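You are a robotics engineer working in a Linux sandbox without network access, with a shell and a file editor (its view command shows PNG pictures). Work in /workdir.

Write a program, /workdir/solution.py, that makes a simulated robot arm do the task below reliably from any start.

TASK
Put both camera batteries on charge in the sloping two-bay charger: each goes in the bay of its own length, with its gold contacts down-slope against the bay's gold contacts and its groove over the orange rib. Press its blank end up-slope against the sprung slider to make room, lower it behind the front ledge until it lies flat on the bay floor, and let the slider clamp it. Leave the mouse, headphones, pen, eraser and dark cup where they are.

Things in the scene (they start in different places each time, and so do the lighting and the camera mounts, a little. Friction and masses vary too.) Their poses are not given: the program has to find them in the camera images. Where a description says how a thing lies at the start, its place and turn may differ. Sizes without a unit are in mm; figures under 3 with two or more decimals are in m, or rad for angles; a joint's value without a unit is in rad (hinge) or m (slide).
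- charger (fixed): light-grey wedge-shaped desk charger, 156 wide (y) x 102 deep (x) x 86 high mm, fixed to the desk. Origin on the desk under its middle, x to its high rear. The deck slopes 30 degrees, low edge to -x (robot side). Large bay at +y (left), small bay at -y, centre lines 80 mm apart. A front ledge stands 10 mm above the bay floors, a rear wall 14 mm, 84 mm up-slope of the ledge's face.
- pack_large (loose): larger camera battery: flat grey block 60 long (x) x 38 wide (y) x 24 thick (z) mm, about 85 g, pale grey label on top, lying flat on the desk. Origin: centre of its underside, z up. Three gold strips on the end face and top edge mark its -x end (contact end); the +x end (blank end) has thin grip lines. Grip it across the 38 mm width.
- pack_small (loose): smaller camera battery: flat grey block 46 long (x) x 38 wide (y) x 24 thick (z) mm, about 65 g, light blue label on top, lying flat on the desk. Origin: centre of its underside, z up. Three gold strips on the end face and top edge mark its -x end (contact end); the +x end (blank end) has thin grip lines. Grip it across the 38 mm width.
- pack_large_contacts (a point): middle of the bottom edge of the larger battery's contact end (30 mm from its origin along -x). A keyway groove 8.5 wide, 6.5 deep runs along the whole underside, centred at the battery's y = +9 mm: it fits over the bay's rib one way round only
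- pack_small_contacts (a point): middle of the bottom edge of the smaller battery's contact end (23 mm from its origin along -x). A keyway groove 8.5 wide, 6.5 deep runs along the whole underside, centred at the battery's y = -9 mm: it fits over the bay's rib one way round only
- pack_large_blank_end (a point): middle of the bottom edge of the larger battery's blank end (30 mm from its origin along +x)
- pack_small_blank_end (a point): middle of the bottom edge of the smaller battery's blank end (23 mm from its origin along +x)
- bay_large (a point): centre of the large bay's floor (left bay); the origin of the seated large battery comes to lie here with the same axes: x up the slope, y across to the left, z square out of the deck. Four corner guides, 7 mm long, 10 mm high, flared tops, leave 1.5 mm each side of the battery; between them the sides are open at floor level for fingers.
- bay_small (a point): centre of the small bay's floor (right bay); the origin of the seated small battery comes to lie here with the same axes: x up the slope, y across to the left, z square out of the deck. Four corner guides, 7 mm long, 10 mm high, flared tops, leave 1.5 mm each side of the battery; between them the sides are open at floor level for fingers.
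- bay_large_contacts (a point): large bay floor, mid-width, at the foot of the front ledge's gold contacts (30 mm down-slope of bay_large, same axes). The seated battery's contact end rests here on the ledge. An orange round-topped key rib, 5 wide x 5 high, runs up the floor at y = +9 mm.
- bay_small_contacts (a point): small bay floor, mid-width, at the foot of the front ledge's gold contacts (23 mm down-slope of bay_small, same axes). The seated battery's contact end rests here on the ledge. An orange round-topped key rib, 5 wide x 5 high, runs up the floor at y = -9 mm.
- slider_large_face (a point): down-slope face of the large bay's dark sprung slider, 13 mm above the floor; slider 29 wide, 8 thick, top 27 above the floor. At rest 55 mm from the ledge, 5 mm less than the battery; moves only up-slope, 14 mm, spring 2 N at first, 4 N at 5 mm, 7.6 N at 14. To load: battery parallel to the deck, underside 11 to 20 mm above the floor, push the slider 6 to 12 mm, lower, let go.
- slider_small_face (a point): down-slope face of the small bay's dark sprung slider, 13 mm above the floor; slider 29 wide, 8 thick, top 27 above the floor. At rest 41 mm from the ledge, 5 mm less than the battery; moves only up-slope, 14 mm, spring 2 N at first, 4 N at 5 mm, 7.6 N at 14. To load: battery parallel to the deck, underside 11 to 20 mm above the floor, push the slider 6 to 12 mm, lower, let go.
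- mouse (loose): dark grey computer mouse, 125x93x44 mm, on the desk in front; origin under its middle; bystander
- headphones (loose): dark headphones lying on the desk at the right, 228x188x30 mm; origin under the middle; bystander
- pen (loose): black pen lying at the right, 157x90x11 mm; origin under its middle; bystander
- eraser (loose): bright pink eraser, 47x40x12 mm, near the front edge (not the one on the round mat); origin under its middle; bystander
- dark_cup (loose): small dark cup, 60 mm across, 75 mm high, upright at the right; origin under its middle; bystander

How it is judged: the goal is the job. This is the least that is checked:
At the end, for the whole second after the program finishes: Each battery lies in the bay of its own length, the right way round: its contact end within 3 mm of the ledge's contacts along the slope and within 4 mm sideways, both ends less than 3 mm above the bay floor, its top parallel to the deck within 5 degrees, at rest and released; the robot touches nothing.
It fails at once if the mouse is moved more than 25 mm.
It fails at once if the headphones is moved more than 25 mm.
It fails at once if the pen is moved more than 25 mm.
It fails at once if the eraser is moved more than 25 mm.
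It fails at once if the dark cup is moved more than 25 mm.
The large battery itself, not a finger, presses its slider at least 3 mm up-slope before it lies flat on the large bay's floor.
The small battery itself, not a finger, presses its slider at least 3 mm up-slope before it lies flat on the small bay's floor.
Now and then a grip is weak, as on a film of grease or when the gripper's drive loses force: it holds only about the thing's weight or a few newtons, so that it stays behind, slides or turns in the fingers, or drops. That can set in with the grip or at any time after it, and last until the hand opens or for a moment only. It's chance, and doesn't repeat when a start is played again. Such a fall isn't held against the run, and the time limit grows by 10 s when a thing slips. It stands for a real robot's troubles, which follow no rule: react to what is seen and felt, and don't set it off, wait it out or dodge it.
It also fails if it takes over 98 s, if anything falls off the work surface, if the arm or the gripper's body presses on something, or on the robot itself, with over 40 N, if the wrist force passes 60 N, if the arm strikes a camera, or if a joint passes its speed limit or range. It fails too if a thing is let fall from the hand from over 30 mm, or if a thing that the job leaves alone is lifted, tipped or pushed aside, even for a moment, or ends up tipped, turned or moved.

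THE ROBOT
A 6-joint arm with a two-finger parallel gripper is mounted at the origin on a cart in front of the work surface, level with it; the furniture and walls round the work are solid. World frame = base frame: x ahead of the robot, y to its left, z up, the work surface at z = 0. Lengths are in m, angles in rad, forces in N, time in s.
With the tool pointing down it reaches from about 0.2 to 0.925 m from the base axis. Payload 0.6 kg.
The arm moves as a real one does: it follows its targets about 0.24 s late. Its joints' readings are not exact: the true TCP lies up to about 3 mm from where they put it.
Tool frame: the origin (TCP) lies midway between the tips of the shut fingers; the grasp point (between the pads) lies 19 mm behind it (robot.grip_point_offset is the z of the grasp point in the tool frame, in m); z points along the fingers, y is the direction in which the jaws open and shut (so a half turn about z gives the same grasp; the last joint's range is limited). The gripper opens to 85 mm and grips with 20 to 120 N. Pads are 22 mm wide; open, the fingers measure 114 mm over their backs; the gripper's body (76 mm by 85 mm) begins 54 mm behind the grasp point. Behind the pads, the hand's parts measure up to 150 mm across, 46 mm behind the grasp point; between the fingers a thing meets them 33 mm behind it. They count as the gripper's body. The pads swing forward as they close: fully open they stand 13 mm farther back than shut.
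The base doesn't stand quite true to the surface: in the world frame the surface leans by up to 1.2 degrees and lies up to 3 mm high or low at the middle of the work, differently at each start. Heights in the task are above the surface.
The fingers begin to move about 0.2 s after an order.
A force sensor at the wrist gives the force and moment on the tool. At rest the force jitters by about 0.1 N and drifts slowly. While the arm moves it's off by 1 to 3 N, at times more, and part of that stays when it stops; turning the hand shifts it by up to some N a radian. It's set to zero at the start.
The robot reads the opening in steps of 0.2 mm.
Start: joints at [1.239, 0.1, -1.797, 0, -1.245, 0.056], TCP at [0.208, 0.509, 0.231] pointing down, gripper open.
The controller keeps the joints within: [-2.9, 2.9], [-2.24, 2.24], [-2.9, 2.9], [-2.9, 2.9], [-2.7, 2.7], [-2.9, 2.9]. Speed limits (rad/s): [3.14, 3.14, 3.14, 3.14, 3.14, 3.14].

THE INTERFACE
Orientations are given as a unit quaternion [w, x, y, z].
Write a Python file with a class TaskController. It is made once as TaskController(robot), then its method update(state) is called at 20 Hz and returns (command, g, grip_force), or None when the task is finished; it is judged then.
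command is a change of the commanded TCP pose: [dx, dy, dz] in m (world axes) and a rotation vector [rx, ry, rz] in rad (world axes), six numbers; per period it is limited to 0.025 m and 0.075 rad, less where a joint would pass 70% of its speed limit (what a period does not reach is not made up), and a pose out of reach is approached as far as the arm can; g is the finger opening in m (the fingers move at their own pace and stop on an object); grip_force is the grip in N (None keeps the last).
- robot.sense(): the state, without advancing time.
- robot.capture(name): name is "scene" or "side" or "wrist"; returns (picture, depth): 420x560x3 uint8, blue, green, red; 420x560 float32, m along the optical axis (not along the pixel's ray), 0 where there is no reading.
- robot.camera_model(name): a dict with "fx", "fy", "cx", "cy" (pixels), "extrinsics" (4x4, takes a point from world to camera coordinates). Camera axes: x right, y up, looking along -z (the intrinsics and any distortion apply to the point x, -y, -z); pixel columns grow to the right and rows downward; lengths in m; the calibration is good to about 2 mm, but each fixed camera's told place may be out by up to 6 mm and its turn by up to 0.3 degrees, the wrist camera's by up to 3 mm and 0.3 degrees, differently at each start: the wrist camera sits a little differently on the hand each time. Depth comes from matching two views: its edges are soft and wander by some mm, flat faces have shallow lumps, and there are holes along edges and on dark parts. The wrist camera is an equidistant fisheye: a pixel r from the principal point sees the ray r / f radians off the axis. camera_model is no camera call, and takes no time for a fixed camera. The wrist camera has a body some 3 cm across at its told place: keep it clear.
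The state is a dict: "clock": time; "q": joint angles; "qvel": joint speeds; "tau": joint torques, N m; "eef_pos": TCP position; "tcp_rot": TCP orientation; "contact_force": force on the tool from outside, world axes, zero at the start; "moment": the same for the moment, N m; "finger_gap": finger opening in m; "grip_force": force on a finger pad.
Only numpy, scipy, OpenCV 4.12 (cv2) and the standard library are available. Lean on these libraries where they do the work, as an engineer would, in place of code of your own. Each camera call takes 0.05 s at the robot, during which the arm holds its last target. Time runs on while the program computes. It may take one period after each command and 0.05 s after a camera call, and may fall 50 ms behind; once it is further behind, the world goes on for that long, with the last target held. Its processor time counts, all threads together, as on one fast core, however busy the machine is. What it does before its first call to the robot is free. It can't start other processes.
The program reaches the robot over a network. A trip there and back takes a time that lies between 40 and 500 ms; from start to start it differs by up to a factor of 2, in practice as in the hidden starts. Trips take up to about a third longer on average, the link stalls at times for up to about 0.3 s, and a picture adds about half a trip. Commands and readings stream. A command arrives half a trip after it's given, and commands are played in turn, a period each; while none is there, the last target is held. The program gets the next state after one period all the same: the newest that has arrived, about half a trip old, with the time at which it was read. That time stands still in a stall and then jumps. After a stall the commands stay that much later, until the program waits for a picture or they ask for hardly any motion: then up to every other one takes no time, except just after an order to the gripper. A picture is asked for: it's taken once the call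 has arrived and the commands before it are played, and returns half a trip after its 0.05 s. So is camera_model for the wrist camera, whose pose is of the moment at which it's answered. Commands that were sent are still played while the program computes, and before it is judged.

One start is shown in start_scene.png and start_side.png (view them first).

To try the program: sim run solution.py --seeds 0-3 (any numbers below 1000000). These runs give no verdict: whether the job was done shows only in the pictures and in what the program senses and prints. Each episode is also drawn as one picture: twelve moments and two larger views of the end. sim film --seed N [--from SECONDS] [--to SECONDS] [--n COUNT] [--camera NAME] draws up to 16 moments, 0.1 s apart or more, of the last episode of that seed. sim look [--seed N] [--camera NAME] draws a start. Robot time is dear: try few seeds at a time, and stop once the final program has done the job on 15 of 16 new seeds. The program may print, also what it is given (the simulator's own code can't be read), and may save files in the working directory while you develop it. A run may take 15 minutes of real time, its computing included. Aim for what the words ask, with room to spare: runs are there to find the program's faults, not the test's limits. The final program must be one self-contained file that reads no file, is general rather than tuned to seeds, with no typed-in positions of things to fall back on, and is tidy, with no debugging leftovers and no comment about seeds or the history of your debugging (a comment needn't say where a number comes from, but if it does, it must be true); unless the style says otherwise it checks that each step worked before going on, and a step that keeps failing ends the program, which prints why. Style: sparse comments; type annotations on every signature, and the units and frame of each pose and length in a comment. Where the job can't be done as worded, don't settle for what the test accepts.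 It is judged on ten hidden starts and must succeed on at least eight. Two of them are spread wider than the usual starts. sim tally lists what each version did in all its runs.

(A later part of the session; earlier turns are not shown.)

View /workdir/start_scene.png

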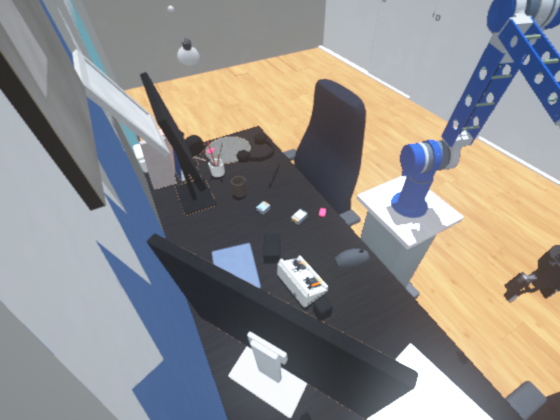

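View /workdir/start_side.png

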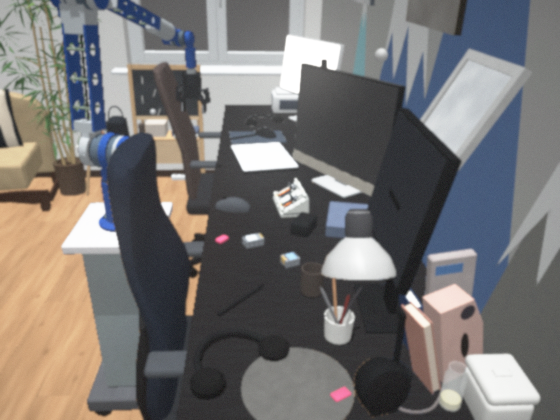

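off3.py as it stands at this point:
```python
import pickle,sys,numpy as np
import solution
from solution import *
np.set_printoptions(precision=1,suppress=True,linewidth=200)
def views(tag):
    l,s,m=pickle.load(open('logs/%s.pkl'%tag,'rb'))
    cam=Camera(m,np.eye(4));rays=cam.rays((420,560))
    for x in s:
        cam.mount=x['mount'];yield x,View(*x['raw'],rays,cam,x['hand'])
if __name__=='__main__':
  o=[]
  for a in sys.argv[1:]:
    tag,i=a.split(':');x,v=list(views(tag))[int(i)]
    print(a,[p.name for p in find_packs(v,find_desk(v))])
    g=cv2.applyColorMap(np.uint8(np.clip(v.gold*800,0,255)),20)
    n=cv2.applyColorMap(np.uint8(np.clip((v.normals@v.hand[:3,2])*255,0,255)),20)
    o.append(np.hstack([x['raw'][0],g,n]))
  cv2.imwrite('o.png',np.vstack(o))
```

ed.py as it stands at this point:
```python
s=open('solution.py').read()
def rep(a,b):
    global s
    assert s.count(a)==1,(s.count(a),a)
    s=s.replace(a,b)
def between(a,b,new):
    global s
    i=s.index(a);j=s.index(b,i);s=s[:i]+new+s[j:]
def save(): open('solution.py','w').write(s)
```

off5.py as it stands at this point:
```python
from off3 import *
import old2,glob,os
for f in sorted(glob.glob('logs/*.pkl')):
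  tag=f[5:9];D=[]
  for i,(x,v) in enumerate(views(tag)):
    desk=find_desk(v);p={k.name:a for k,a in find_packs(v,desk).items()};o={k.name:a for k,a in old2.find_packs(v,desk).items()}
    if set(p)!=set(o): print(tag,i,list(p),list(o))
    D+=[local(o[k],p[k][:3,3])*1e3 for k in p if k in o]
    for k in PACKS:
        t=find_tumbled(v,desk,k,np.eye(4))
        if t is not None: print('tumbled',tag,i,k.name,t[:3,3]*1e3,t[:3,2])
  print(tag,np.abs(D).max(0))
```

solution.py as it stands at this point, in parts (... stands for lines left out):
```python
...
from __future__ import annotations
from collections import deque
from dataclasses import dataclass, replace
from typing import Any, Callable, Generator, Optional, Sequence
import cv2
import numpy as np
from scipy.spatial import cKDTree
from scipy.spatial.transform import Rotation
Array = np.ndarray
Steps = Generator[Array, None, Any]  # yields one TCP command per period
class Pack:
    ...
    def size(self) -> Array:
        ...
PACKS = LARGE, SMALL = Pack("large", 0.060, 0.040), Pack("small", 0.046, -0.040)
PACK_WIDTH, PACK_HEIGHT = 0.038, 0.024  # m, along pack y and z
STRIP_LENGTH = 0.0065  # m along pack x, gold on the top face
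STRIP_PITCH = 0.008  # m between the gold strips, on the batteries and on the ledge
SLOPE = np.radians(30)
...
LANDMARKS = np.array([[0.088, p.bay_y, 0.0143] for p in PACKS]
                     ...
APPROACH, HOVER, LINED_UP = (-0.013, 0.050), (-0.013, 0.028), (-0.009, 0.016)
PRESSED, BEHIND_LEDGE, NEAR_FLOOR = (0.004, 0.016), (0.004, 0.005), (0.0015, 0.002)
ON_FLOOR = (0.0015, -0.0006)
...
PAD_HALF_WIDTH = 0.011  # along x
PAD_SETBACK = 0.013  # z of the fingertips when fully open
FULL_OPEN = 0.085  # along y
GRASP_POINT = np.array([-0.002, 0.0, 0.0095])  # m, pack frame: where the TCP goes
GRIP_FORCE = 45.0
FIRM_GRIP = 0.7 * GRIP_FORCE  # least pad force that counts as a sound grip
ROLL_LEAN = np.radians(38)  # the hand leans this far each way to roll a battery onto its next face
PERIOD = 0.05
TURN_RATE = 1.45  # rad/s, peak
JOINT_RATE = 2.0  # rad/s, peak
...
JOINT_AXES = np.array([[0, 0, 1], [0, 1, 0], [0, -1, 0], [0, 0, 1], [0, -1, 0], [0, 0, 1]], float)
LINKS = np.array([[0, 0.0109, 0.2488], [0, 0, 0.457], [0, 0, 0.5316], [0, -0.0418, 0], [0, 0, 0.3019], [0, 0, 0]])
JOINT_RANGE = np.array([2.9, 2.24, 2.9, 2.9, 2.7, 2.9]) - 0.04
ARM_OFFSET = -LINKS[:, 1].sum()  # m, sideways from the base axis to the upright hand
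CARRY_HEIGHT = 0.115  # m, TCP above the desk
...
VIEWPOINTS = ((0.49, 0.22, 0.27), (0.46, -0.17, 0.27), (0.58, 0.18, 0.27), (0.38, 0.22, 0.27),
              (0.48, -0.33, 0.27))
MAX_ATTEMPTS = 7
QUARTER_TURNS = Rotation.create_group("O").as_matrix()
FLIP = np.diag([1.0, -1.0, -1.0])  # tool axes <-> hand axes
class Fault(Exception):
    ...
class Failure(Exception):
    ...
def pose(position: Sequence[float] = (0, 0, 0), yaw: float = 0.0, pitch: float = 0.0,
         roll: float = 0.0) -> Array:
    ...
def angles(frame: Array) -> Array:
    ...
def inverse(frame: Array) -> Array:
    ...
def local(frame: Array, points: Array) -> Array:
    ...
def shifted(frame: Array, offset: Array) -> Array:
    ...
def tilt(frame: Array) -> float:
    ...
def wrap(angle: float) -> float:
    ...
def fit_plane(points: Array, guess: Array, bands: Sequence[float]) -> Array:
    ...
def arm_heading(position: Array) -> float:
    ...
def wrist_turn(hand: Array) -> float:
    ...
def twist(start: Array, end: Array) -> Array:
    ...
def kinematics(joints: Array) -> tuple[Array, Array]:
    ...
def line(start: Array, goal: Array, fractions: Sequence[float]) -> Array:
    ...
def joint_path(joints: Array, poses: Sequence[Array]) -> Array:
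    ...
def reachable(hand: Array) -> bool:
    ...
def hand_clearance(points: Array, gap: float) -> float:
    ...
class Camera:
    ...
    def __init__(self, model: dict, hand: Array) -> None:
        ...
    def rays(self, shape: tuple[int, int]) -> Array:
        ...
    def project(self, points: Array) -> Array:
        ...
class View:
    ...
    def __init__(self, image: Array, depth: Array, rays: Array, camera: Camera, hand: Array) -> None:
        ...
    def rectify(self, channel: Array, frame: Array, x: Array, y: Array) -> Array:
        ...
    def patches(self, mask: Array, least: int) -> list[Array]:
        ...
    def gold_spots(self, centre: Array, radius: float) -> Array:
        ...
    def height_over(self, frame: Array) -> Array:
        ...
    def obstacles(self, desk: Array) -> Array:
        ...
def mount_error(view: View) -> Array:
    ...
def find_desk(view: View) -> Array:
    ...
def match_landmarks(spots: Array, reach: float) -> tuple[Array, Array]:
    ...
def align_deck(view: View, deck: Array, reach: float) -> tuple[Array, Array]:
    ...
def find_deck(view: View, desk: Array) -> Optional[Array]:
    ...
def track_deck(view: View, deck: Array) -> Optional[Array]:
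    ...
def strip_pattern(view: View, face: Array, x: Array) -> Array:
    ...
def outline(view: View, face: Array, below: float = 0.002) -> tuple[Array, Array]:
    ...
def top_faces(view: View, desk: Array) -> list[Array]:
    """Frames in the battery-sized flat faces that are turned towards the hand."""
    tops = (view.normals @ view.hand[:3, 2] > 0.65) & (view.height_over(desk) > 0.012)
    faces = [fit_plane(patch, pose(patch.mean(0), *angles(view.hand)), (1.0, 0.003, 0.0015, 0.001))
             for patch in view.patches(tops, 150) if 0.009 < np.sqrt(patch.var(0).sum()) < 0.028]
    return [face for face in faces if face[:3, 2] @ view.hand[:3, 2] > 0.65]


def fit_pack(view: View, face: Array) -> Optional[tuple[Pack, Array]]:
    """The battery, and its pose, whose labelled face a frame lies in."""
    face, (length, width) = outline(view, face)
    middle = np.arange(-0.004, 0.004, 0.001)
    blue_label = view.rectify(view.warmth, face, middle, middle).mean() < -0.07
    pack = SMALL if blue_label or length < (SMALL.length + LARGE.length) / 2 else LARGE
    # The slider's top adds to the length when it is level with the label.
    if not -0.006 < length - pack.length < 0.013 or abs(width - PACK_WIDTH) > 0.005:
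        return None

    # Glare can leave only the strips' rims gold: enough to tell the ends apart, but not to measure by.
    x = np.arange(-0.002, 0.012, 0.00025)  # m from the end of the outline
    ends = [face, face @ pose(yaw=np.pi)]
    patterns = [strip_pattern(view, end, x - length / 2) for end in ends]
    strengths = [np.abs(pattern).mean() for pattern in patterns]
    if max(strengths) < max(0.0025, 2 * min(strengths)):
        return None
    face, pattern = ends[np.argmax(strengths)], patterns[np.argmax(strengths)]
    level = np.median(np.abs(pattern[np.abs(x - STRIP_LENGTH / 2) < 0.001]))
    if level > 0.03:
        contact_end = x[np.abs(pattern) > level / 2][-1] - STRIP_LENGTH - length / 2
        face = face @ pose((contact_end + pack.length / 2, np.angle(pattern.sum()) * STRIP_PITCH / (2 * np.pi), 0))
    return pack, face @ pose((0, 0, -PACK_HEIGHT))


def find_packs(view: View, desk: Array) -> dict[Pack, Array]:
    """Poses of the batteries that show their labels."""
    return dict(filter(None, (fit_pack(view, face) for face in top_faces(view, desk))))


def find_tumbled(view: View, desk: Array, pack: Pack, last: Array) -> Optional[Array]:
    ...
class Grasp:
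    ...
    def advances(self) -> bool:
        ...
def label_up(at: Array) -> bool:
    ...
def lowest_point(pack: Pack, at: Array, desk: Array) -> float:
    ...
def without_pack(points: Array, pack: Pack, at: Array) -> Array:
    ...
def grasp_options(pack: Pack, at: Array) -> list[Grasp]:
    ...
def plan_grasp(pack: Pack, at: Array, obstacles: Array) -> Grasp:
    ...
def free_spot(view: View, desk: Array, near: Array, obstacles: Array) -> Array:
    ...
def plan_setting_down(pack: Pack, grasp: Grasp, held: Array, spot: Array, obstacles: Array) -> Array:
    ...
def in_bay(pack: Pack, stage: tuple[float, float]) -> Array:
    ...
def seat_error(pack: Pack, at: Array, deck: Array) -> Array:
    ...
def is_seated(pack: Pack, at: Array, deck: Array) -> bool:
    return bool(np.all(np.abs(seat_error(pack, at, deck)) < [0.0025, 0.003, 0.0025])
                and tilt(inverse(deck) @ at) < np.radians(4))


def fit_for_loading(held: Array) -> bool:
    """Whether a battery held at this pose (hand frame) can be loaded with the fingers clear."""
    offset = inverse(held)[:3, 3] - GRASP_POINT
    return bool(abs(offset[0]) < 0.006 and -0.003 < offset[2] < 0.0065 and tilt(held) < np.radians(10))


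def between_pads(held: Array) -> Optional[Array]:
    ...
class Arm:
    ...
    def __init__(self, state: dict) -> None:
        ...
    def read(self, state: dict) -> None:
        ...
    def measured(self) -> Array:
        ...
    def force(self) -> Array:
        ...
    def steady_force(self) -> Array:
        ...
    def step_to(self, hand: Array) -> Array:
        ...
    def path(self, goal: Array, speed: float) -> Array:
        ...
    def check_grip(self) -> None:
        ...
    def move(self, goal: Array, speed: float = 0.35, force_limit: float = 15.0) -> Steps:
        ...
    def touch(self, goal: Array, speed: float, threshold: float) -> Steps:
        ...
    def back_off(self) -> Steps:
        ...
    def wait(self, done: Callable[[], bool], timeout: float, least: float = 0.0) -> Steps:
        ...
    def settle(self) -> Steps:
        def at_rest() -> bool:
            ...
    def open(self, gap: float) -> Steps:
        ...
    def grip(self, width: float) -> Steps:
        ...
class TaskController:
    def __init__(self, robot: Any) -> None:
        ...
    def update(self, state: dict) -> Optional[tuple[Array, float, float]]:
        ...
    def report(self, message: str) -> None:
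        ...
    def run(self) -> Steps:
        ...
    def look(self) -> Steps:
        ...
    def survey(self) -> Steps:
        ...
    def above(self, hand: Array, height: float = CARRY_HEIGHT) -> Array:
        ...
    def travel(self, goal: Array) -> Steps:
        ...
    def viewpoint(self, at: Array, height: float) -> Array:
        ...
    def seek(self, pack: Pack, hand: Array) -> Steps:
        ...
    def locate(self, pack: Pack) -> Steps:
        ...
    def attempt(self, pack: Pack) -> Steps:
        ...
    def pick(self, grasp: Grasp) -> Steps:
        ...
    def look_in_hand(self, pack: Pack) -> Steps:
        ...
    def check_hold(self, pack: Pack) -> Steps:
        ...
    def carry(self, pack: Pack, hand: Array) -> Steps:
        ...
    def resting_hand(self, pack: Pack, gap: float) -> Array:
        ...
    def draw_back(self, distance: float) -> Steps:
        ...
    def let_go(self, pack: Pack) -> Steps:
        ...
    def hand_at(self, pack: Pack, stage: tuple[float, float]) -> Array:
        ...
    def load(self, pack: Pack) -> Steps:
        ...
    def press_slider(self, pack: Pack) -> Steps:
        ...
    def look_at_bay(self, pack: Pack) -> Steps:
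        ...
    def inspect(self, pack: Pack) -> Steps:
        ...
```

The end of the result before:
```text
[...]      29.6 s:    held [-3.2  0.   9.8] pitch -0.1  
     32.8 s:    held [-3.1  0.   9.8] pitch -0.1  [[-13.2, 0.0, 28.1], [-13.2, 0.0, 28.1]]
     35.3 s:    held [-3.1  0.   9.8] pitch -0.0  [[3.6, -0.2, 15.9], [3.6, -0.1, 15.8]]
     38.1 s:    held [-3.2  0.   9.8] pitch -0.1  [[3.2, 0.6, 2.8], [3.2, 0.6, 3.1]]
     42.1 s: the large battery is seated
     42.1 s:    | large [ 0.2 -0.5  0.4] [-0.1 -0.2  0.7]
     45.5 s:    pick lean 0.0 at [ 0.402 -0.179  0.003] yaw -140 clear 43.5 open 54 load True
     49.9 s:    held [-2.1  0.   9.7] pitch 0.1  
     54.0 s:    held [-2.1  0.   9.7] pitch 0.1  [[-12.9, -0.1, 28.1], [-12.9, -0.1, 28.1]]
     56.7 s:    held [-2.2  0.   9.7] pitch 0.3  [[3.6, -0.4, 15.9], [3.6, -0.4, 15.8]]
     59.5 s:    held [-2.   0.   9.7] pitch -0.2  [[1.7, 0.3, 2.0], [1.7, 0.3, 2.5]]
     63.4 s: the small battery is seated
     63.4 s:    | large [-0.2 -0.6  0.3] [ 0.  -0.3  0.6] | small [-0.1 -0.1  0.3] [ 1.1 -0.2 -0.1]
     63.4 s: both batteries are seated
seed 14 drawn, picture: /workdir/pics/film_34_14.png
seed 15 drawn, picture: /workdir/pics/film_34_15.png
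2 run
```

```bash
cd /workdir; python3 - <<'E'
from off3 import *
for i,(x,v) in enumerate(views('4629')):
    if i==0 or 43<x['t']<51: print(round(x['t'],1),x['hand'][:3,3]*1e3,np.degrees(angles(x['hand'])),{k.name:(a[:3,3]*1e3,np.degrees(angles(a))) for k,a in find_packs(v,find_desk(v)).items()})
E
cat solution.py
```

```text
2.5 [490.  221.  270.9] [ 0.  -0.1  0. ] {'large': (array([460.8,  10.7,  -3.5]), array([114.4,   0.3,  -0.2])), 'small': (array([ 440.3, -207.4,   -3.6]), array([59.5, -1.2,  0.4]))}
43.7 [444.6 263.4 103.1] [ 10.6 -30.5  -0.5] {'large': (array([502.8, 314. ,  38.2]), array([  9.4, -30.5,   0.1]))}
47.3 [ 425.1 -233.1  111.5] [59.5 -0.   0. ] {}
49.0 [ 409.8 -259.2  196.2] [59.5  0.   0. ] {'small': (array([ 439.7, -212.8,   -0.2]), array([63.6, -0.8, -0.9]))}
50.6 [ 426.5 -239.8  115. ] [63.6 -0.  -0. ] {'small': (array([ 439.6, -213. ,   -1.1]), array([63.6, -0.3, -0.8]))}
"""Puts two camera batteries into their sprung charger bays, guided by the wrist camera.

Lengths are in m, angles in rad, forces in N, times in s. A pose is a 4x4 matrix, given in
the world frame unless a comment names another. The frames are:
  hand: the tool frame turned half about x, so origin at the TCP and z up out of the fingers
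  pack: centre of a battery's underside, x towards its blank end, z out of its label
  deck: foot of the charger's ledge midway between the bays, x up the slope, z out of the deck
"""
from __future__ import annotations

from collections import deque
from dataclasses import dataclass, replace
from typing import Any, Callable, Generator, Optional, Sequence

import cv2
import numpy as np
from scipy.spatial import cKDTree
from scipy.spatial.transform import Rotation

Array = np.ndarray
Steps = Generator[Array, None, Any]  # yields one TCP command per period


@dataclass(frozen=True)
class Pack:
    name: str
    length: float  # m, along pack x
    bay_y: float  # m, its bay's centre line in the deck frame

    @property
    def size(self) -> Array:
        """Extent (m) along the pack frame's axes."""
        return np.array([self.length, PACK_WIDTH, PACK_HEIGHT])


PACKS = LARGE, SMALL = Pack("large", 0.060, 0.040), Pack("small", 0.046, -0.040)
PACK_WIDTH, PACK_HEIGHT = 0.038, 0.024  # m, along pack y and z
STRIP_LENGTH = 0.0065  # m along pack x, gold on the top face
STRIP_PITCH = 0.008  # m between the gold strips, on the batteries and on the ledge

SLOPE = np.radians(30)
# m, deck frame: the two lamps on the rear wall and the six contacts on the ledge
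LANDMARKS = np.array([[0.088, p.bay_y, 0.0143] for p in PACKS]
                     + [[-0.0005, p.bay_y + i * STRIP_PITCH, 0.008] for p in PACKS for i in (-1, 0, 1)])
# m, deck frame: (x, z) of the bottom edge of a battery's contact end at each stage of loading
APPROACH, HOVER, LINED_UP = (-0.013, 0.050), (-0.013, 0.028), (-0.009, 0.016)
PRESSED, BEHIND_LEDGE, NEAR_FLOOR = (0.004, 0.016), (0.004, 0.005), (0.0015, 0.002)
ON_FLOOR = (0.0015, -0.0006)

# m, hand frame
PAD_HALF_WIDTH = 0.011  # along x
PAD_SETBACK = 0.013  # z of the fingertips when fully open
FULL_OPEN = 0.085  # along y
GRASP_POINT = np.array([-0.002, 0.0, 0.0095])  # m, pack frame: where the TCP goes
GRIP_FORCE = 45.0
FIRM_GRIP = 0.7 * GRIP_FORCE  # least pad force that counts as a sound grip
ROLL_LEAN = np.radians(38)  # the hand leans this far each way to roll a battery onto its next face

PERIOD = 0.05
TURN_RATE = 1.45  # rad/s, peak
JOINT_RATE = 2.0  # rad/s, peak
# each joint's axis and the link (m) that follows it, in that joint's frame
JOINT_AXES = np.array([[0, 0, 1], [0, 1, 0], [0, -1, 0], [0, 0, 1], [0, -1, 0], [0, 0, 1]], float)
LINKS = np.array([[0, 0.0109, 0.2488], [0, 0, 0.457], [0, 0, 0.5316], [0, -0.0418, 0], [0, 0, 0.3019], [0, 0, 0]])
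JOINT_RANGE = np.array([2.9, 2.24, 2.9, 2.9, 2.7, 2.9]) - 0.04
ARM_OFFSET = -LINKS[:, 1].sum()  # m, sideways from the base axis to the upright hand
CARRY_HEIGHT = 0.115  # m, TCP above the desk
# m, world frame: TCP positions from which the wrist camera covers the desk
VIEWPOINTS = ((0.49, 0.22, 0.27), (0.46, -0.17, 0.27), (0.58, 0.18, 0.27), (0.38, 0.22, 0.27),
              (0.48, -0.33, 0.27))
MAX_ATTEMPTS = 7
QUARTER_TURNS = Rotation.create_group("O").as_matrix()
FLIP = np.diag([1.0, -1.0, -1.0])  # tool axes <-> hand axes


class Fault(Exception):
    """A step did not work, and the battery can be tried again."""


class Failure(Exception):
    """The job cannot go on."""


# ---------------------------------------------------------------- geometry

def pose(position: Sequence[float] = (0, 0, 0), yaw: float = 0.0, pitch: float = 0.0,
         roll: float = 0.0) -> Array:
    result = np.eye(4)
    result[:3, :3] = Rotation.from_euler("ZYX", [yaw, pitch, roll]).as_matrix()
    result[:3, 3] = position
    return result


def angles(frame: Array) -> Array:
    """Yaw, pitch and roll of a pose."""
    return Rotation.from_matrix(frame[:3, :3]).as_euler("ZYX")


def inverse(frame: Array) -> Array:
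    return np.linalg.inv(frame)


def local(frame: Array, points: Array) -> Array:
    """Points expressed in the given frame."""
    return (points - frame[:3, 3]) @ frame[:3, :3]


def shifted(frame: Array, offset: Array) -> Array:
    """The pose moved by an offset (m, world axes)."""
    return pose(offset) @ frame


def tilt(frame: Array) -> float:
    return float(np.arccos(np.clip(frame[2, 2], -1, 1)))


def wrap(angle: float) -> float:
    return (angle + np.pi) % (2 * np.pi) - np.pi


def fit_plane(points: Array, guess: Array, bands: Sequence[float]) -> Array:
    """The guessed frame laid onto the plane of the points, using ever narrower bands (m)."""
    frame = guess.copy()
    for band in bands:
        inliers = points[np.abs(local(frame, points)[:, 2]) < band]
        if len(inliers) < 30:
            break
        normal = np.linalg.eigh(np.cov(inliers.T))[1][:, 0]
        normal *= np.sign(normal @ frame[:3, 2])
        frame[:3, :3] = Rotation.align_vectors(normal, frame[:3, 2])[0].as_matrix() @ frame[:3, :3]
        frame[:3, 3] += normal * ((inliers.mean(0) - frame[:3, 3]) @ normal)
    return frame


def arm_heading(position: Array) -> float:
    """Angle of the first joint with the hand upright at a position (m, world)."""
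    return float(np.arctan2(position[1], position[0]) + np.arcsin(ARM_OFFSET / np.hypot(*position[:2])))


def wrist_turn(hand: Array) -> float:
    """Yaw of the hand from the arm's heading, which the last joint has to provide."""
    return wrap(angles(hand)[0] - arm_heading(hand[:3, 3]))


def twist(start: Array, end: Array) -> Array:
    """Shift (m) and rotation vector, in world axes, from one pose to another."""
    return np.r_[end[:3, 3] - start[:3, 3], Rotation.from_matrix(end[:3, :3] @ start[:3, :3].T).as_rotvec()]


def kinematics(joints: Array) -> tuple[Array, Array]:
    """The hand's pose and its Jacobian in world axes."""
    turns = Rotation.from_rotvec(JOINT_AXES * joints[:, None]).as_matrix()
    hand, axes, origins = np.eye(4), np.empty((6, 3)), np.empty((6, 3))
    for i in range(6):
        hand[:3, :3] = hand[:3, :3] @ turns[i]
        axes[i], origins[i] = hand[:3, :3] @ JOINT_AXES[i], hand[:3, 3]
        hand[:3, 3] += hand[:3, :3] @ LINKS[i]
    hand[:3, :3] = hand[:3, :3] @ np.diag([-1.0, 1.0, -1.0])
    return hand, np.vstack([np.cross(axes, hand[:3, 3] - origins).T, axes.T])


def line(start: Array, goal: Array, fractions: Sequence[float]) -> Array:
    """Poses along a straight line, turning the way round that the last joint allows."""
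    first, last = (np.r_[hand[:3, 3], arm_heading(hand[:3, 3]) + wrist_turn(hand), angles(hand)[1:]]
                   for hand in (start, goal))
    points = first + np.outer(fractions, last - first)
    poses = np.tile(np.eye(4), (len(points), 1, 1))
    poses[:, :3, :3], poses[:, :3, 3] = Rotation.from_euler("ZYX", points[:, 3:]).as_matrix(), points[:, :3]
    return poses


def joint_path(joints: Array, poses: Sequence[Array]) -> Array:
    """Joint angles that follow closely spaced hand poses."""
    path = []
    for goal in poses:
        for _ in range(2):
            hand, jacobian = kinematics(joints)
            joints = joints + np.linalg.solve(jacobian, twist(hand, goal))
        path.append(joints)
    return np.array(path)


def reachable(hand: Array) -> bool:
    """Whether the arm reaches a pose within its joint ranges and away from the wrist's singularity."""
    heading = arm_heading(hand[:3, 3])
    start = np.array([heading, 0.0, -2.1, 0.0, -1.04, 0.0])
    path = joint_path(start, line(kinematics(start)[0], hand, np.linspace(0.125, 1, 8)))
    return bool(np.all(np.abs(path) < JOINT_RANGE) and np.all(path[:, 4] < -0.15))


def hand_clearance(points: Array, gap: float) -> float:
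    """Distance (m) from points (hand frame), two strays aside, to what the hand sweeps coming down."""
    x, y, z = np.abs(points[:, 0]), np.abs(points[:, 1]), points[:, 2]
    half_x = np.interp(z, [0.034, 0.040, 0.068, 0.073], [PAD_HALF_WIDTH, 0.020, 0.020, 0.038])
    half_x[(z > 0.115) & (points[:, 0] > 0)] = 0.088  # the camera
    half_y = gap / 2 + np.interp(z, [0.004, 0.008, 0.036, 0.070], [0.008, 0.0145, 0.0145, 0.038])
    outside = np.maximum([x - half_x, y - half_y, -z], 0)
    return float(np.sort(np.r_[np.linalg.norm(outside, axis=0), np.ones(3)])[2])


# ---------------------------------------------------------------- perception

class Camera:
    """The fisheye wrist camera."""

    def __init__(self, model: dict, hand: Array) -> None:
        self.focal = np.array([model["fx"], model["fy"]])
        self.centre = np.array([model["cx"], model["cy"]])
        self.mount = inverse(hand) @ inverse(np.asarray(model["extrinsics"])) @ pose(roll=np.pi)  # hand frame

    def rays(self, shape: tuple[int, int]) -> Array:
        """Each pixel's ray in the optical frame, scaled to unit depth."""
        off_axis = (np.dstack(np.indices(shape)[::-1]) - self.centre) / self.focal
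        angle = np.linalg.norm(off_axis, axis=2, keepdims=True) + 1e-9
        return np.dstack([off_axis * np.tan(angle) / angle, np.ones(shape)]).astype(np.float32)

    def project(self, points: Array) -> Array:
        """Pixels of points (m, optical frame)."""
        radius = np.hypot(points[..., 0], points[..., 1]) + 1e-9
        scale = np.arctan2(radius, points[..., 2]) / radius
        return (points[..., :2] * scale[..., None] * self.focal + self.centre).astype(np.float32)


class View:
    """One wrist picture as world points (m) with their normals and colour cues."""

    def __init__(self, image: Array, depth: Array, rays: Array, camera: Camera, hand: Array) -> None:
        self.camera, self.hand, self.eye = camera, hand, hand @ camera.mount
        depth = np.where(depth > 0, depth, cv2.medianBlur(depth, 5))
        self.depth = depth
        self.rays = cv2.transform(rays, self.eye[:3, :3])
        self.points = self.rays * depth[..., None] + self.eye[:3, 3].astype(np.float32)
        smooth = cv2.GaussianBlur(self.points, (7, 7), 1.3)
        normals = np.cross(cv2.Sobel(smooth, -1, 0, 1), cv2.Sobel(smooth, -1, 1, 0))
        self.normals = normals / (np.linalg.norm(normals, axis=2, keepdims=True) + 1e-12)
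        self.valid = (depth > 0.05) & (depth < 0.7)
        blue, green, red = cv2.split(image.astype(np.float32))
        self.warmth = (red - blue) / (red + blue + 20)
        self.gold = np.maximum(self.warmth, 0) * ((green > 0.76 * red) & (red > 50))

    def rectify(self, channel: Array, frame: Array, x: Array, y: Array) -> Array:
        """A channel sampled on the grid x (rows) by y (columns) (m) in a frame's xy plane."""
        to_eye = inverse(self.eye) @ frame
        grid = x[:, None, None] * to_eye[:3, 0] + y[None, :, None] * to_eye[:3, 1] + to_eye[:3, 3]
        return cv2.remap(channel, self.camera.project(grid), None, cv2.INTER_LINEAR)

    def patches(self, mask: Array, least: int) -> list[Array]:
        """The points of each connected part of a mask that has enough pixels."""
        count, labels, stats, _ = cv2.connectedComponentsWithStats(np.uint8(mask & self.valid), connectivity=4)
        return [self.points[labels == i] for i in range(1, count) if stats[i, cv2.CC_STAT_AREA] >= least]

    def gold_spots(self, centre: Array, radius: float) -> Array:
        """Centres of the gold-coloured spots within a radius (m) of a point (m, world)."""
        near = np.linalg.norm(self.points - centre.astype(np.float32), axis=2) < radius
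        spots = self.patches(near & (self.gold > 0.08), 4)
        return np.array([spot.mean(0) for spot in spots]).reshape(-1, 3)

    def height_over(self, frame: Array) -> Array:
        return cv2.transform(self.points, inverse(frame)[2:3])

    def obstacles(self, desk: Array) -> Array:
        """Points standing above the desk, without the hand and the smear behind edges."""
        facing = -np.einsum("ijk,ijk->ij", self.normals, self.rays) / np.linalg.norm(self.rays, axis=2)
        keep = self.valid & (facing > 0.35) & (self.height_over(desk) > 0.005) & (self.height_over(self.hand) < 0)
        return self.points[::2, ::2][keep[::2, ::2]]


def mount_error(view: View) -> Array:
    """How far (m, hand frame) the open finger pads are seen from where they are."""
    near = view.valid & (view.depth < 0.17)
    points, rays = local(view.hand, view.points[near]), view.rays[near] @ view.hand[:3, :3]
    x, y, z = points.T
    pads = (z > 0.026) & (z < 0.046) & (np.abs(np.abs(y) - FULL_OPEN / 2) < 0.010)
    if pads.sum() < 300:
        raise Failure("the wrist camera does not see the finger pads")
    edge_x = np.median(x[pads & (x > np.percentile(x[pads], 90) - 0.0015)])
    inner_faces = pads & (np.abs(x - edge_x + PAD_HALF_WIDTH) < 0.006)
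    middle_y = (np.median(y[inner_faces & (y > 0)]) + np.median(y[inner_faces & (y < 0)])) / 2
    eye = view.camera.mount[:3, 3]
    on_edge = eye + rays * ((edge_x - eye[0]) / np.minimum(rays[:, :1], -1e-3))
    side_faces = np.abs(np.abs(on_edge[:, 1] - middle_y) - FULL_OPEN / 2 - 0.004) < 0.003
    tip_z = np.percentile(on_edge[side_faces & (on_edge[:, 2] < 0.050), 2], 1)
    return np.array([edge_x - PAD_HALF_WIDTH, middle_y, tip_z - PAD_SETBACK])


def find_desk(view: View) -> Array:
    """A frame in the desk's surface."""
    points = view.points[view.valid & (view.normals[..., 2] > 0.9)][::5]
    points = points[np.abs(points[:, 2]) < 0.025]
    return fit_plane(points, pose(np.median(points, axis=0)), (0.008, 0.004, 0.002, 0.002))


def match_landmarks(spots: Array, reach: float) -> tuple[Array, Array]:
    """Pairs spots (m, deck frame) with landmarks by the best shift within a reach (m)."""
    shifts = (spots[:, None] - LANDMARKS).reshape(-1, 3)
    shifts = shifts[(np.abs(shifts[:, 2]) < 0.004) & (np.linalg.norm(shifts, axis=1) < reach)]
    if not len(shifts):
        return np.empty((0, 3)), np.empty((0, 3))
    distances, nearest = cKDTree(spots).query(LANDMARKS + shifts[:, None])
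    best = np.minimum(distances, 0.004).sum(1).argmin()
    found = distances[best] < 0.004
    return spots[nearest[best, found]], LANDMARKS[found]


def align_deck(view: View, deck: Array, reach: float) -> tuple[Array, Array]:
    """The deck frame fitted to the landmarks within a reach (m), and the landmarks used."""
    spots = view.gold_spots(deck[:3, 3], 0.12 + reach / 2)
< truncated lines 313-620 >
...something on its way")

    def touch(self, goal: Array, speed: float, threshold: float) -> Steps:
        """Creeps down to a pose, stopping short if the force along hand z rises."""
        before = self.steady_force()
        for hand in [*self.path(goal, speed), *[goal] * 24]:
            yield self.step_to(hand)
            if (self.force() - before) @ goal[:3, 2] > threshold:
                yield from self.back_off()
                return
            if local(goal, self.measured()[:3, 3])[2] < 0.0005:
                return

    def back_off(self) -> Steps:
        """Takes the target back to just above where the hand was last known to be."""
        for hand in self.path(self.measured() @ pose((0, 0, 0.0002)), 0.4):
            yield self.step_to(hand)

    def wait(self, done: Callable[[], bool], timeout: float, least: float = 0.0) -> Steps:
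        start = self.state["clock"]
        while (spent := self.state["clock"] - start) < timeout and (spent < least or not done()):
            yield np.zeros(6)

    def settle(self) -> Steps:
        def at_rest() -> bool:
            miss = np.linalg.norm(self.measured()[:3, 3] - self.target[:3, 3])
            return miss < 0.0025 and np.abs(self.state["qvel"]).max() < 0.009

        yield from self.wait(at_rest, 1.2, least=0.3)

    def open(self, gap: float) -> Steps:
        self.holding, self.opening, self.needs_firm_grip = None, gap, False
        yield from self.wait(lambda: abs(self.state["finger_gap"] - gap) < 0.002, 1.5)

    def grip(self, width: float) -> Steps:
        self.opening = 0.0
        yield from self.wait(lambda: self.recent[-3]["grip_force"] > FIRM_GRIP, 1.3)
        if abs(self.state["finger_gap"] - width) > 0.004:
            raise Fault("the fingers did not close on it")
        if self.state["grip_force"] < FIRM_GRIP:
            raise Fault("the grip is weak")
        self.holding, self.needs_firm_grip = width, True


# ---------------------------------------------------------------- the job

class TaskController:
    def __init__(self, robot: Any) -> None:
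        self.robot = robot
        self.arm = Arm(robot.sense())
        self.camera: Optional[Camera] = None
        self.rays = np.empty(0)
        self.desk, self.deck = np.eye(4), np.eye(4)
        self.packs: dict[Pack, Array] = {}  # pose at which each battery was last seen
        self.seated: set[Pack] = set()
        self.held = np.eye(4)  # pose of the gripped battery in the hand frame
        self.rest = np.eye(4)  # hand pose at which it can be put down on the desk
        self.job = self.run()

    def update(self, state: dict) -> Optional[tuple[Array, float, float]]:
        self.arm.read(state)
        command = next(self.job, None)
        return None if command is None else (command, self.arm.opening, GRIP_FORCE)

    def report(self, message: str) -> None:
        print(f"{self.arm.state['clock']:5.1f} s: {message}")

    def run(self) -> Steps:
        attempts = dict.fromkeys(PACKS, 0)
        unfinished = None
        try:
            yield from self.survey()
            while pack := next((p for p in PACKS if p not in self.seated), None):
                attempts[pack] += 1
                try:
                    if unfinished:
                        yield from self.let_go(unfinished)
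                    unfinished = None
                    if attempts[pack] <= MAX_ATTEMPTS:
                        yield from self.attempt(pack)
                except Fault as fault:
                    self.report(f"{pack.name} battery: {fault}")
                    unfinished = pack
                if attempts[pack] > MAX_ATTEMPTS:
                    raise Failure(f"the {pack.name} battery is not seated after {MAX_ATTEMPTS} attempts")
            self.report("both batteries are seated")
        except (Failure, Fault) as failure:
            self.report(f"stopping: {failure}")

    def look(self) -> Steps:
        """Takes a picture once the arm is at rest."""
        yield from self.arm.settle()
        image, depth = self.robot.capture("wrist")
        self.arm.read(self.robot.sense())
        hand = self.arm.measured()
        if self.camera is None:
            self.camera = Camera(self.robot.camera_model("wrist"), hand)
            self.rays = self.camera.rays(depth.shape)
            self.camera.mount[:3, 3] -= mount_error(View(image, depth, self.rays, self.camera, hand))
        if self.arm.holding is None:
            self.arm.target = hand
        return View(image, depth, self.rays, self.camera, hand)

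    def survey(self) -> Steps:
        """Finds the desk, the charger and the batteries."""
        deck = None
        for position in VIEWPOINTS:
            yield from self.arm.move(pose(position))
            view = yield from self.look()
            desk = find_desk(view)
            if deck is None:
                self.desk, deck = desk, find_deck(view, desk)
            self.packs.update(find_packs(view, desk))
            if deck is not None and len(self.packs) == len(PACKS):
                self.deck = deck
                return
        raise Failure("the charger was not found" if deck is None else "a battery was not found")

    def above(self, hand: Array, height: float = CARRY_HEIGHT) -> Array:
        """The pose raised, if need be, to a height (m) over the desk."""
        return shifted(hand, self.desk[:3, 2] * max(0.0, height - local(self.desk, hand[:3, 3])[2]))

    def travel(self, goal: Array) -> Steps:
        """Moves to a pose, crossing the desk above everything on it."""
        for waypoint in (self.above(self.arm.target), self.above(goal), goal):
            if not np.allclose(waypoint, self.arm.target, atol=0.001):
                yield from self.arm.move(waypoint)

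    def viewpoint(self, at: Array, height: float) -> Array:
        """An upright hand pose, at a height (m) over a battery, that shows it and its surroundings."""
        turn = wrist_turn(at if label_up(at) else self.arm.target)
        if abs(turn) > JOINT_RANGE[5]:
            turn = wrap(turn + np.pi)
        yaw = arm_heading(at[:3, 3]) + np.clip(turn, 0.2 - JOINT_RANGE[5], JOINT_RANGE[5] - 0.2)
        return pose(at[:3, 3], yaw) @ pose((-0.03, 0, height))

    def seek(self, pack: Pack, hand: Array) -> Steps:
        """Looks for a battery from a hand pose; returns the view if it is seen."""
        yield from self.travel(hand)
        view = yield from self.look()
        desk = find_desk(view)
        at = find_packs(view, desk).get(pack)
        if at is None:
            at = find_tumbled(view, desk, pack, self.packs[pack])
        if at is None:
            return None
        self.packs[pack] = at
        return view

    def locate(self, pack: Pack) -> Steps:
        """Returns a close view of a battery, searching the desk if it is not where it was."""
        self.arm.opening = FULL_OPEN
        last = self.packs[pack]
        for start in (self.viewpoint(last, CARRY_HEIGHT), self.viewpoint(last, 0.2) @ pose((-0.03, 0, 0)),
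                      *map(pose, VIEWPOINTS)):
            view = yield from self.seek(pack, start)
            if view and np.linalg.norm(local(view.hand, self.packs[pack][:3, 3]) - [0.03, 0, -CARRY_HEIGHT]) > 0.045:
                view = yield from self.seek(pack, self.viewpoint(self.packs[pack], CARRY_HEIGHT))
            if view:
                return view
        raise Failure(f"the {pack.name} battery is not to be found")

    def attempt(self, pack: Pack) -> Steps:
        """Loads a battery, or else moves or rolls it so that it can be loaded."""
        view = yield from self.locate(pack)
        at = self.packs[pack]
        deck = track_deck(view, self.deck)
        if deck is not None and is_seated(pack, at, deck):
            self.seated.add(pack)
            return
        desk = find_desk(view)
        obstacles = without_pack(view.obstacles(desk), pack, at)
        grasp = plan_grasp(pack, at, obstacles)
        self.held = inverse(grasp.hand) @ at
        if lowest_point(pack, at, desk) < 0.005:
            self.desk, self.rest = desk, grasp.hand
        if grasp.for_loading:
            yield from self.pick(grasp)
            yield from self.check_hold(pack)
            yield from self.load(pack)
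            yield from self.inspect(pack)
        else:
            self.report(f"{'rolling' if grasp.lean else 'moving'} the {pack.name} battery to grip it anew")
            spot = free_spot(view, desk, at[:3, 3], obstacles)
            rest = plan_setting_down(pack, grasp, self.held, spot, obstacles)
            yield from self.pick(grasp)
            self.desk, self.rest = desk, rest
            yield from self.let_go(pack)

    def pick(self, grasp: Grasp) -> Steps:
        self.arm.opening = grasp.opening
        yield from self.arm.move(self.above(grasp.hand @ pose((0, 0, 0.06))))
        yield from self.arm.move(grasp.hand @ pose((0, 0, 0.025)), 0.25)
        yield from self.arm.move(grasp.hand, 0.08 if grasp.clearance > 0.003 else 0.015, force_limit=8.0)
        yield from self.arm.settle()
        yield from self.arm.grip(grasp.width)
        yield from self.arm.move(grasp.hand @ pose((0, 0, 0.025)), 0.08, force_limit=25.0)

    def look_in_hand(self, pack: Pack) -> Steps:
        """Measures the battery's pose in the hand; returns the view if it is seen between the pads."""
        view = yield from self.look()
        self.arm.check_grip()
        at = find_packs(view, self.desk).get(pack)
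        held = None if at is None else between_pads(inverse(view.hand) @ at)
        if held is None:
            return None
        self.held, self.packs[pack] = held, view.hand @ held
        return view

    def check_hold(self, pack: Pack) -> Steps:
        """Returns a view that shows the battery sitting in the fingers as loading needs it."""
        view = yield from self.look_in_hand(pack)
        if view is None or not fit_for_loading(self.held):
            raise Fault("it has slid or turned in the fingers")
        return view

    def carry(self, pack: Pack, hand: Array) -> Steps:
        """Travels to a pose with the battery, noting where that was if it is lost on the way."""
        try:
            yield from self.travel(hand)
        finally:
            self.packs[pack] = self.arm.measured() @ self.held

    def resting_hand(self, pack: Pack, gap: float) -> Array:
        """The rest pose at the height that leaves a gap (m) between the held battery and the desk."""
        rise = gap - lowest_point(pack, self.rest @ self.held, self.desk)
        return self.above(shifted(self.rest, self.desk[:3, 2] * rise), GRASP_POINT[2])

    def draw_back(self, distance: float) -> Steps:
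        """Moves back along the fingers (m), unless the hand is clear of everything already."""
        if local(self.desk, self.arm.target[:3, 3])[2] < CARRY_HEIGHT - 0.01:
            yield from self.arm.move(self.arm.target @ pose((0, 0, distance)), 0.2, force_limit=35.0)

    def let_go(self, pack: Pack) -> Steps:
        """Puts the battery down on the desk if it is still held, opens the fingers and draws back."""
        self.arm.needs_firm_grip = False
        if self.arm.holding is not None:
            over = self.resting_hand(pack, 0.025)
            if np.linalg.norm(twist(self.arm.target, over) * [1, 1, 0, 0.1, 0.1, 0.1]) > 0.015:
                yield from self.draw_back(0.03)
                yield from self.carry(pack, over)
            gap = 0.004
            if tilt(self.held) < np.radians(45):
                yield from self.arm.move(over, 0.2)
                gap = 0.002 if (yield from self.look_in_hand(pack)) else 0.010
            yield from self.arm.move(self.resting_hand(pack, gap), 0.06, force_limit=10.0)
            self.packs[pack] = self.arm.target @ self.held
        if self.arm.opening == 0 and self.arm.state["finger_gap"] > 0.01:
            yield from self.arm.settle()
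            yield from self.arm.open(min(self.arm.state["finger_gap"] + 0.012, FULL_OPEN))
        yield from self.draw_back(0.05)

    def hand_at(self, pack: Pack, stage: tuple[float, float]) -> Array:
        return self.deck @ in_bay(pack, stage) @ inverse(self.held)

    def load(self, pack: Pack) -> Steps:
        """Presses the slider back with the battery, lowers it behind the ledge and lets go."""
        yield from self.carry(pack, self.hand_at(pack, APPROACH))
        yield from self.arm.move(self.hand_at(pack, HOVER), 0.1)
        yield from self.look_at_bay(pack)
        yield from self.arm.move(self.hand_at(pack, LINED_UP), 0.04, force_limit=10.0)
        yield from self.press_slider(pack)
        self.arm.needs_firm_grip = False
        yield from self.arm.move(self.hand_at(pack, BEHIND_LEDGE), 0.015, force_limit=8.0)
        yield from self.arm.move(self.hand_at(pack, NEAR_FLOOR), 0.015, force_limit=8.0)
        seen = yield from self.look_in_hand(pack)
        contact_end = seat_error(pack, self.packs[pack], self.deck)[0]
        if not seen or contact_end[0] < -0.002 or contact_end[2] > 0.008:
            raise Fault("it has not gone down behind the ledge")
        if fit_for_loading(self.held):
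            yield from self.arm.touch(self.hand_at(pack, ON_FLOOR), 0.004, 3.0)
        yield from self.arm.open(PACK_WIDTH + 0.012)

    def press_slider(self, pack: Pack) -> Steps:
        """Pushes up the slope until the battery's contact end is seen to clear the ledge."""
        for _ in range(3):
            yield from self.arm.move(self.hand_at(pack, PRESSED), 0.025)
            yield from self.look_at_bay(pack)
            error = seat_error(pack, self.packs[pack], self.deck) - [PRESSED[0], 0, PRESSED[1]]
            if np.all(np.abs(error) < [0.0022, 0.002, 0.0025]):
                yield from self.arm.move(self.hand_at(pack, PRESSED), 0.02)
                return
        raise Fault("it does not press the slider back")

    def look_at_bay(self, pack: Pack) -> Steps:
        """Measures battery and charger in one picture, so that the camera's and the arm's errors cancel."""
        deck = track_deck((yield from self.check_hold(pack)), self.deck)
        if deck is None:
            raise Fault("the charger's landmarks are not seen")
        self.deck = deck

    def inspect(self, pack: Pack) -> Steps:
        """Draws back and checks which batteries lie seated."""
        yield from self.arm.move(self.arm.target @ pose((0, 0, 0.03)), 0.12)
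        self.arm.opening = FULL_OPEN
        yield from self.arm.move(self.deck @ pose((0.005, 0, 0.09)))
        view = yield from self.look()
        deck = track_deck(view, self.deck)
        self.deck = self.deck if deck is None else deck
        packs = find_packs(view, self.desk)
        self.packs.update(packs)
        self.seated -= set(packs)
        self.seated |= {p for p, at in packs.items() if is_seated(p, at, self.deck)}
        if pack not in self.seated:
            raise Fault("it does not lie seated in its bay")
        self.report(f"the {pack.name} battery is seated")
```

```bash
cd /workdir; cat > off7.py <<'E'
from off3 import *
import glob
sp=solution.strip_pattern;C=[];ol=solution.outline
def w(*a): c=sp(*a);C.append(round(abs(c).mean(),4));return c
def w2(*a): r=ol(*a);C.append((r[1]*1e3).round(1).tolist());return r
solution.strip_pattern=w;solution.outline=w2
for i,(x,v) in enumerate(views('4629')):
    if 47<x['t']<51:
        C.clear();find_packs(v,find_desk(v));print(i,x['t'],C)
        if x['t']<48: cv2.imwrite('o.png',np.hstack([x['raw'][0],cv2.applyColorMap(np.uint8(np.clip((v.normals@v.hand[:3,2])*255,0,255)),20)]))
E
python3 off7.py
```

View /workdir/o.png

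```text
13 47.2833 [[46.7, 37.9], np.float64(0.0024), np.float64(0.0), [93.5, 86.5], [101.5, 101.5]]
14 48.9833 [[46.6, 38.0], np.float64(0.0137), np.float64(0.0), [63.0, 51.2], [27.2, 20.3]]
15 50.65 [[47.0, 37.5], np.float64(0.0025), np.float64(0.0), [0.0, 0.0], [24.5, 21.0]]
```

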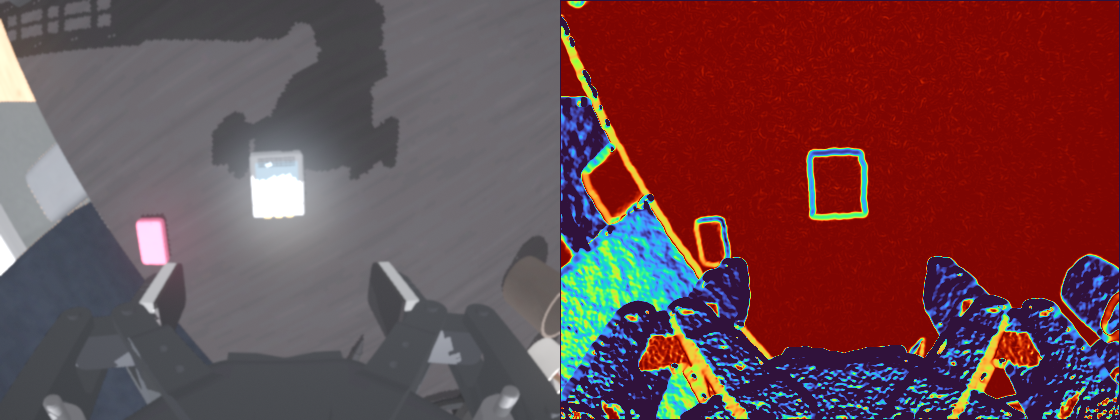

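```bash
cd /workdir; cp solution.py old3.py; python3 - <<'E'
from ed import *
import ed,re
rep('''def fit_pack(view: View, face: Array) -> Optional[tuple[Pack, Array]]:
    """The battery, and its pose, whose labelled face a frame lies in."""''','''def fit_pack(view: View, face: Array, known: dict[Pack, Array]) -> Optional[tuple[Pack, Array]]:
    """The battery, and its pose, whose labelled face a frame lies in, given the poses last known."""''')
between("    # Glare can","    level = np",'''    x = np.arange(-0.002, 0.012, 0.00025)  # m from the end of the outline
    ends = [face, face @ pose(yaw=np.pi)]
    patterns = [strip_pattern(view, end, x - length / 2) for end in ends]
    votes = [np.abs(pattern).mean() for pattern in patterns]
    if max(votes) < max(0.004, 2 * min(votes)):
        # Glare can wash out the gold; a battery that lies about as before still points the same way.
        if pack not in known or np.linalg.norm(local(face, known[pack][:3, 3])[:2]) > 0.04:
            return None
        votes = [end[:3, 0] @ known[pack][:3, 0] for end in ends]
        if max(votes) < 0.7 or tilt(inverse(face) @ known[pack]) > 1.0:
            return None
    face, pattern = ends[np.argmax(votes)], patterns[np.argmax(votes)]
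''')
rep("def find_packs(view: View, desk: Array) ->","def find_packs(view: View, desk: Array, known: dict[Pack, Array]) ->")
rep("fit_pack(view, face) for","fit_pack(view, face, known) for")
rep("self.packs.update(find_packs(view, desk))","self.packs.update(find_packs(view, desk, self.packs))")
rep("find_packs(view, desk).get(pack)","find_packs(view, desk, self.packs).get(pack)")
rep("find_packs(view, self.desk).get(pack)","find_packs(view, self.desk, {pack: view.hand @ self.held}).get(pack)")
rep("packs = find_packs(view, self.desk)","packs = find_packs(view, self.desk, {})")
rep("self.gold = np.maximum(self.warmth, 0) * (","self.gold = self.warmth * (")
rep("    return bool(abs(offset[0]) < 0.006 and -0.003 < offset[2] < 0.0065 and tilt(held) < np.radians(10))","    return bool(abs(offset[0]) < 0.006 and -0.003 < offset[2] < 0.0065 and held[0, 0] > np.cos(np.radians(10)))")
rep("""    return bool(np.all(np.abs(seat_error(pack, at, deck)) < [0.0025, 0.003, 0.0025])
                and tilt(inverse(deck) @ at) < np.radians(4))
""","""    allowed = [[0.0025, 0.003, 0.0025], [0.0025, 0.005, 0.0025]]  # m, deck frame, for each end
    return bool(np.all(np.abs(seat_error(pack, at, deck)) < allowed) and tilt(inverse(deck) @ at) < np.radians(4))
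""")
rep("        if self.arm.holding is None:\n            self.arm.target = hand","        if self.arm.holding is None or np.linalg.norm(local(hand, self.arm.target[:3, 3])) > 0.004:\n            self.arm.target = hand")
rep("grasp.hand @ pose((0, 0, 0.025)), 0.08, force_limit=25.0)","grasp.hand @ pose((0, 0, 0.012)), 0.06, force_limit=25.0)")
rep("""    def pick(self, grasp: Grasp) -> Steps:
""","""    def pick(self, grasp: Grasp) -> Steps:
        \"\"\"Grips a battery and lifts it, so little that a slip only takes it back to the desk.\"\"\"
""")
between("            over = self.resting_hand(pack, 0.025)","            yield from self.arm.move(self.resting_hand(pack, gap)",'''            upright = tilt(self.held) < np.radians(45)
            # From here, empty fingers would stop at the top of a battery that has dropped out of them.
            over = self.resting_hand(pack, PACK_HEIGHT - GRASP_POINT[2] - 0.001)
            if np.linalg.norm(twist(self.arm.target, over) * [1, 1, 0.5, 0.1, 0.1, 0.1]) > 0.012:
                yield from self.draw_back(0.03)
                yield from self.carry(pack, shifted(over, self.desk[:3, 2] * 0.015))
                yield from self.arm.move(over, 0.06, force_limit=10.0)
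            gap = 0.004  # m
            if upright:
                gap = 0.002 if (yield from self.look_in_hand(pack)) else 0.010
''')
rep("            upright = tilt(self.held) < np.radians(45)\n","")
rep("            if upright:\n","            if tilt(self.held) < np.radians(45):\n")
rep("MAX_ATTEMPTS = 7","MAX_ATTEMPTS = 8")
between("def inverse","def local","")
ed.s=ed.s.replace("inverse(","inv(").replace("import numpy as np\n","import numpy as np\nfrom numpy.linalg import inv\n")
save()
E
sed -i 's/inverse(/inv(/g' mkdev.py
cat > off8.py <<'E'
from off3 import *
import old3,glob
sp=solution.strip_pattern;C=[]
def w(*a): c=sp(*a);C.append(abs(c).mean());return c
solution.strip_pattern=w;D=[]
for f in sorted(glob.glob('logs/*.pkl')):
  tag=f[5:9];l,s,m=pickle.load(open(f,'rb'));cam=old3.Camera(m,np.eye(4));rays=cam.rays((420,560))
  for i,(x,v) in enumerate(views(tag)):
    cam.mount=x['mount'];v3=old3.View(*x['raw'],rays,cam,x['hand'])
    desk=find_desk(v);p={k.name:a for k,a in find_packs(v,desk,{}).items()};o={k.name:a for k,a in old3.find_packs(v3,desk).items()}
    if set(p)!=set(o): print(tag,i,list(p),list(o))
    D+=[local(o[k],p[k][:3,3])*1e3 for k in p if k in o]
    if any(p[k][:3,0]@o[k][:3,0]<0 for k in p if k in o): print('FLIP',tag,i)
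C=np.sort(np.reshape(C,(-1,2)),1)*1e3
print(len(C),np.abs(D).max(0),np.abs(D).mean(0));print(C[np.argsort(C[:,1])[:14]].T);print(C[np.argsort(-C[:,0])[:10]].T)
E
python3 off8.py
```

```text
4629 15 [] ['small']
7134 2 [] ['large', 'small']
7134 10 [] ['small']
8797 12 [] ['small']
FLIP 9272 1
364 [ 49.4  20.7 321. ] [0.2 0.1 0.9]
[[0.1 0.6 0.6 1.5 0.2 0.6 0.6 0.4 0.1 0.2 1.3 0.2 0.1 0.2]
 [1.4 1.4 2.  2.6 2.7 2.8 2.9 3.  3.4 3.6 4.3 4.3 4.6 5.1]]
[[ 3.4  3.   2.4  2.1  2.   1.9  1.7  1.7  1.5  1.4]
 [10.5 43.  34.  15.  35.2 34.  36.7 35.7  2.6 31.2]]
```

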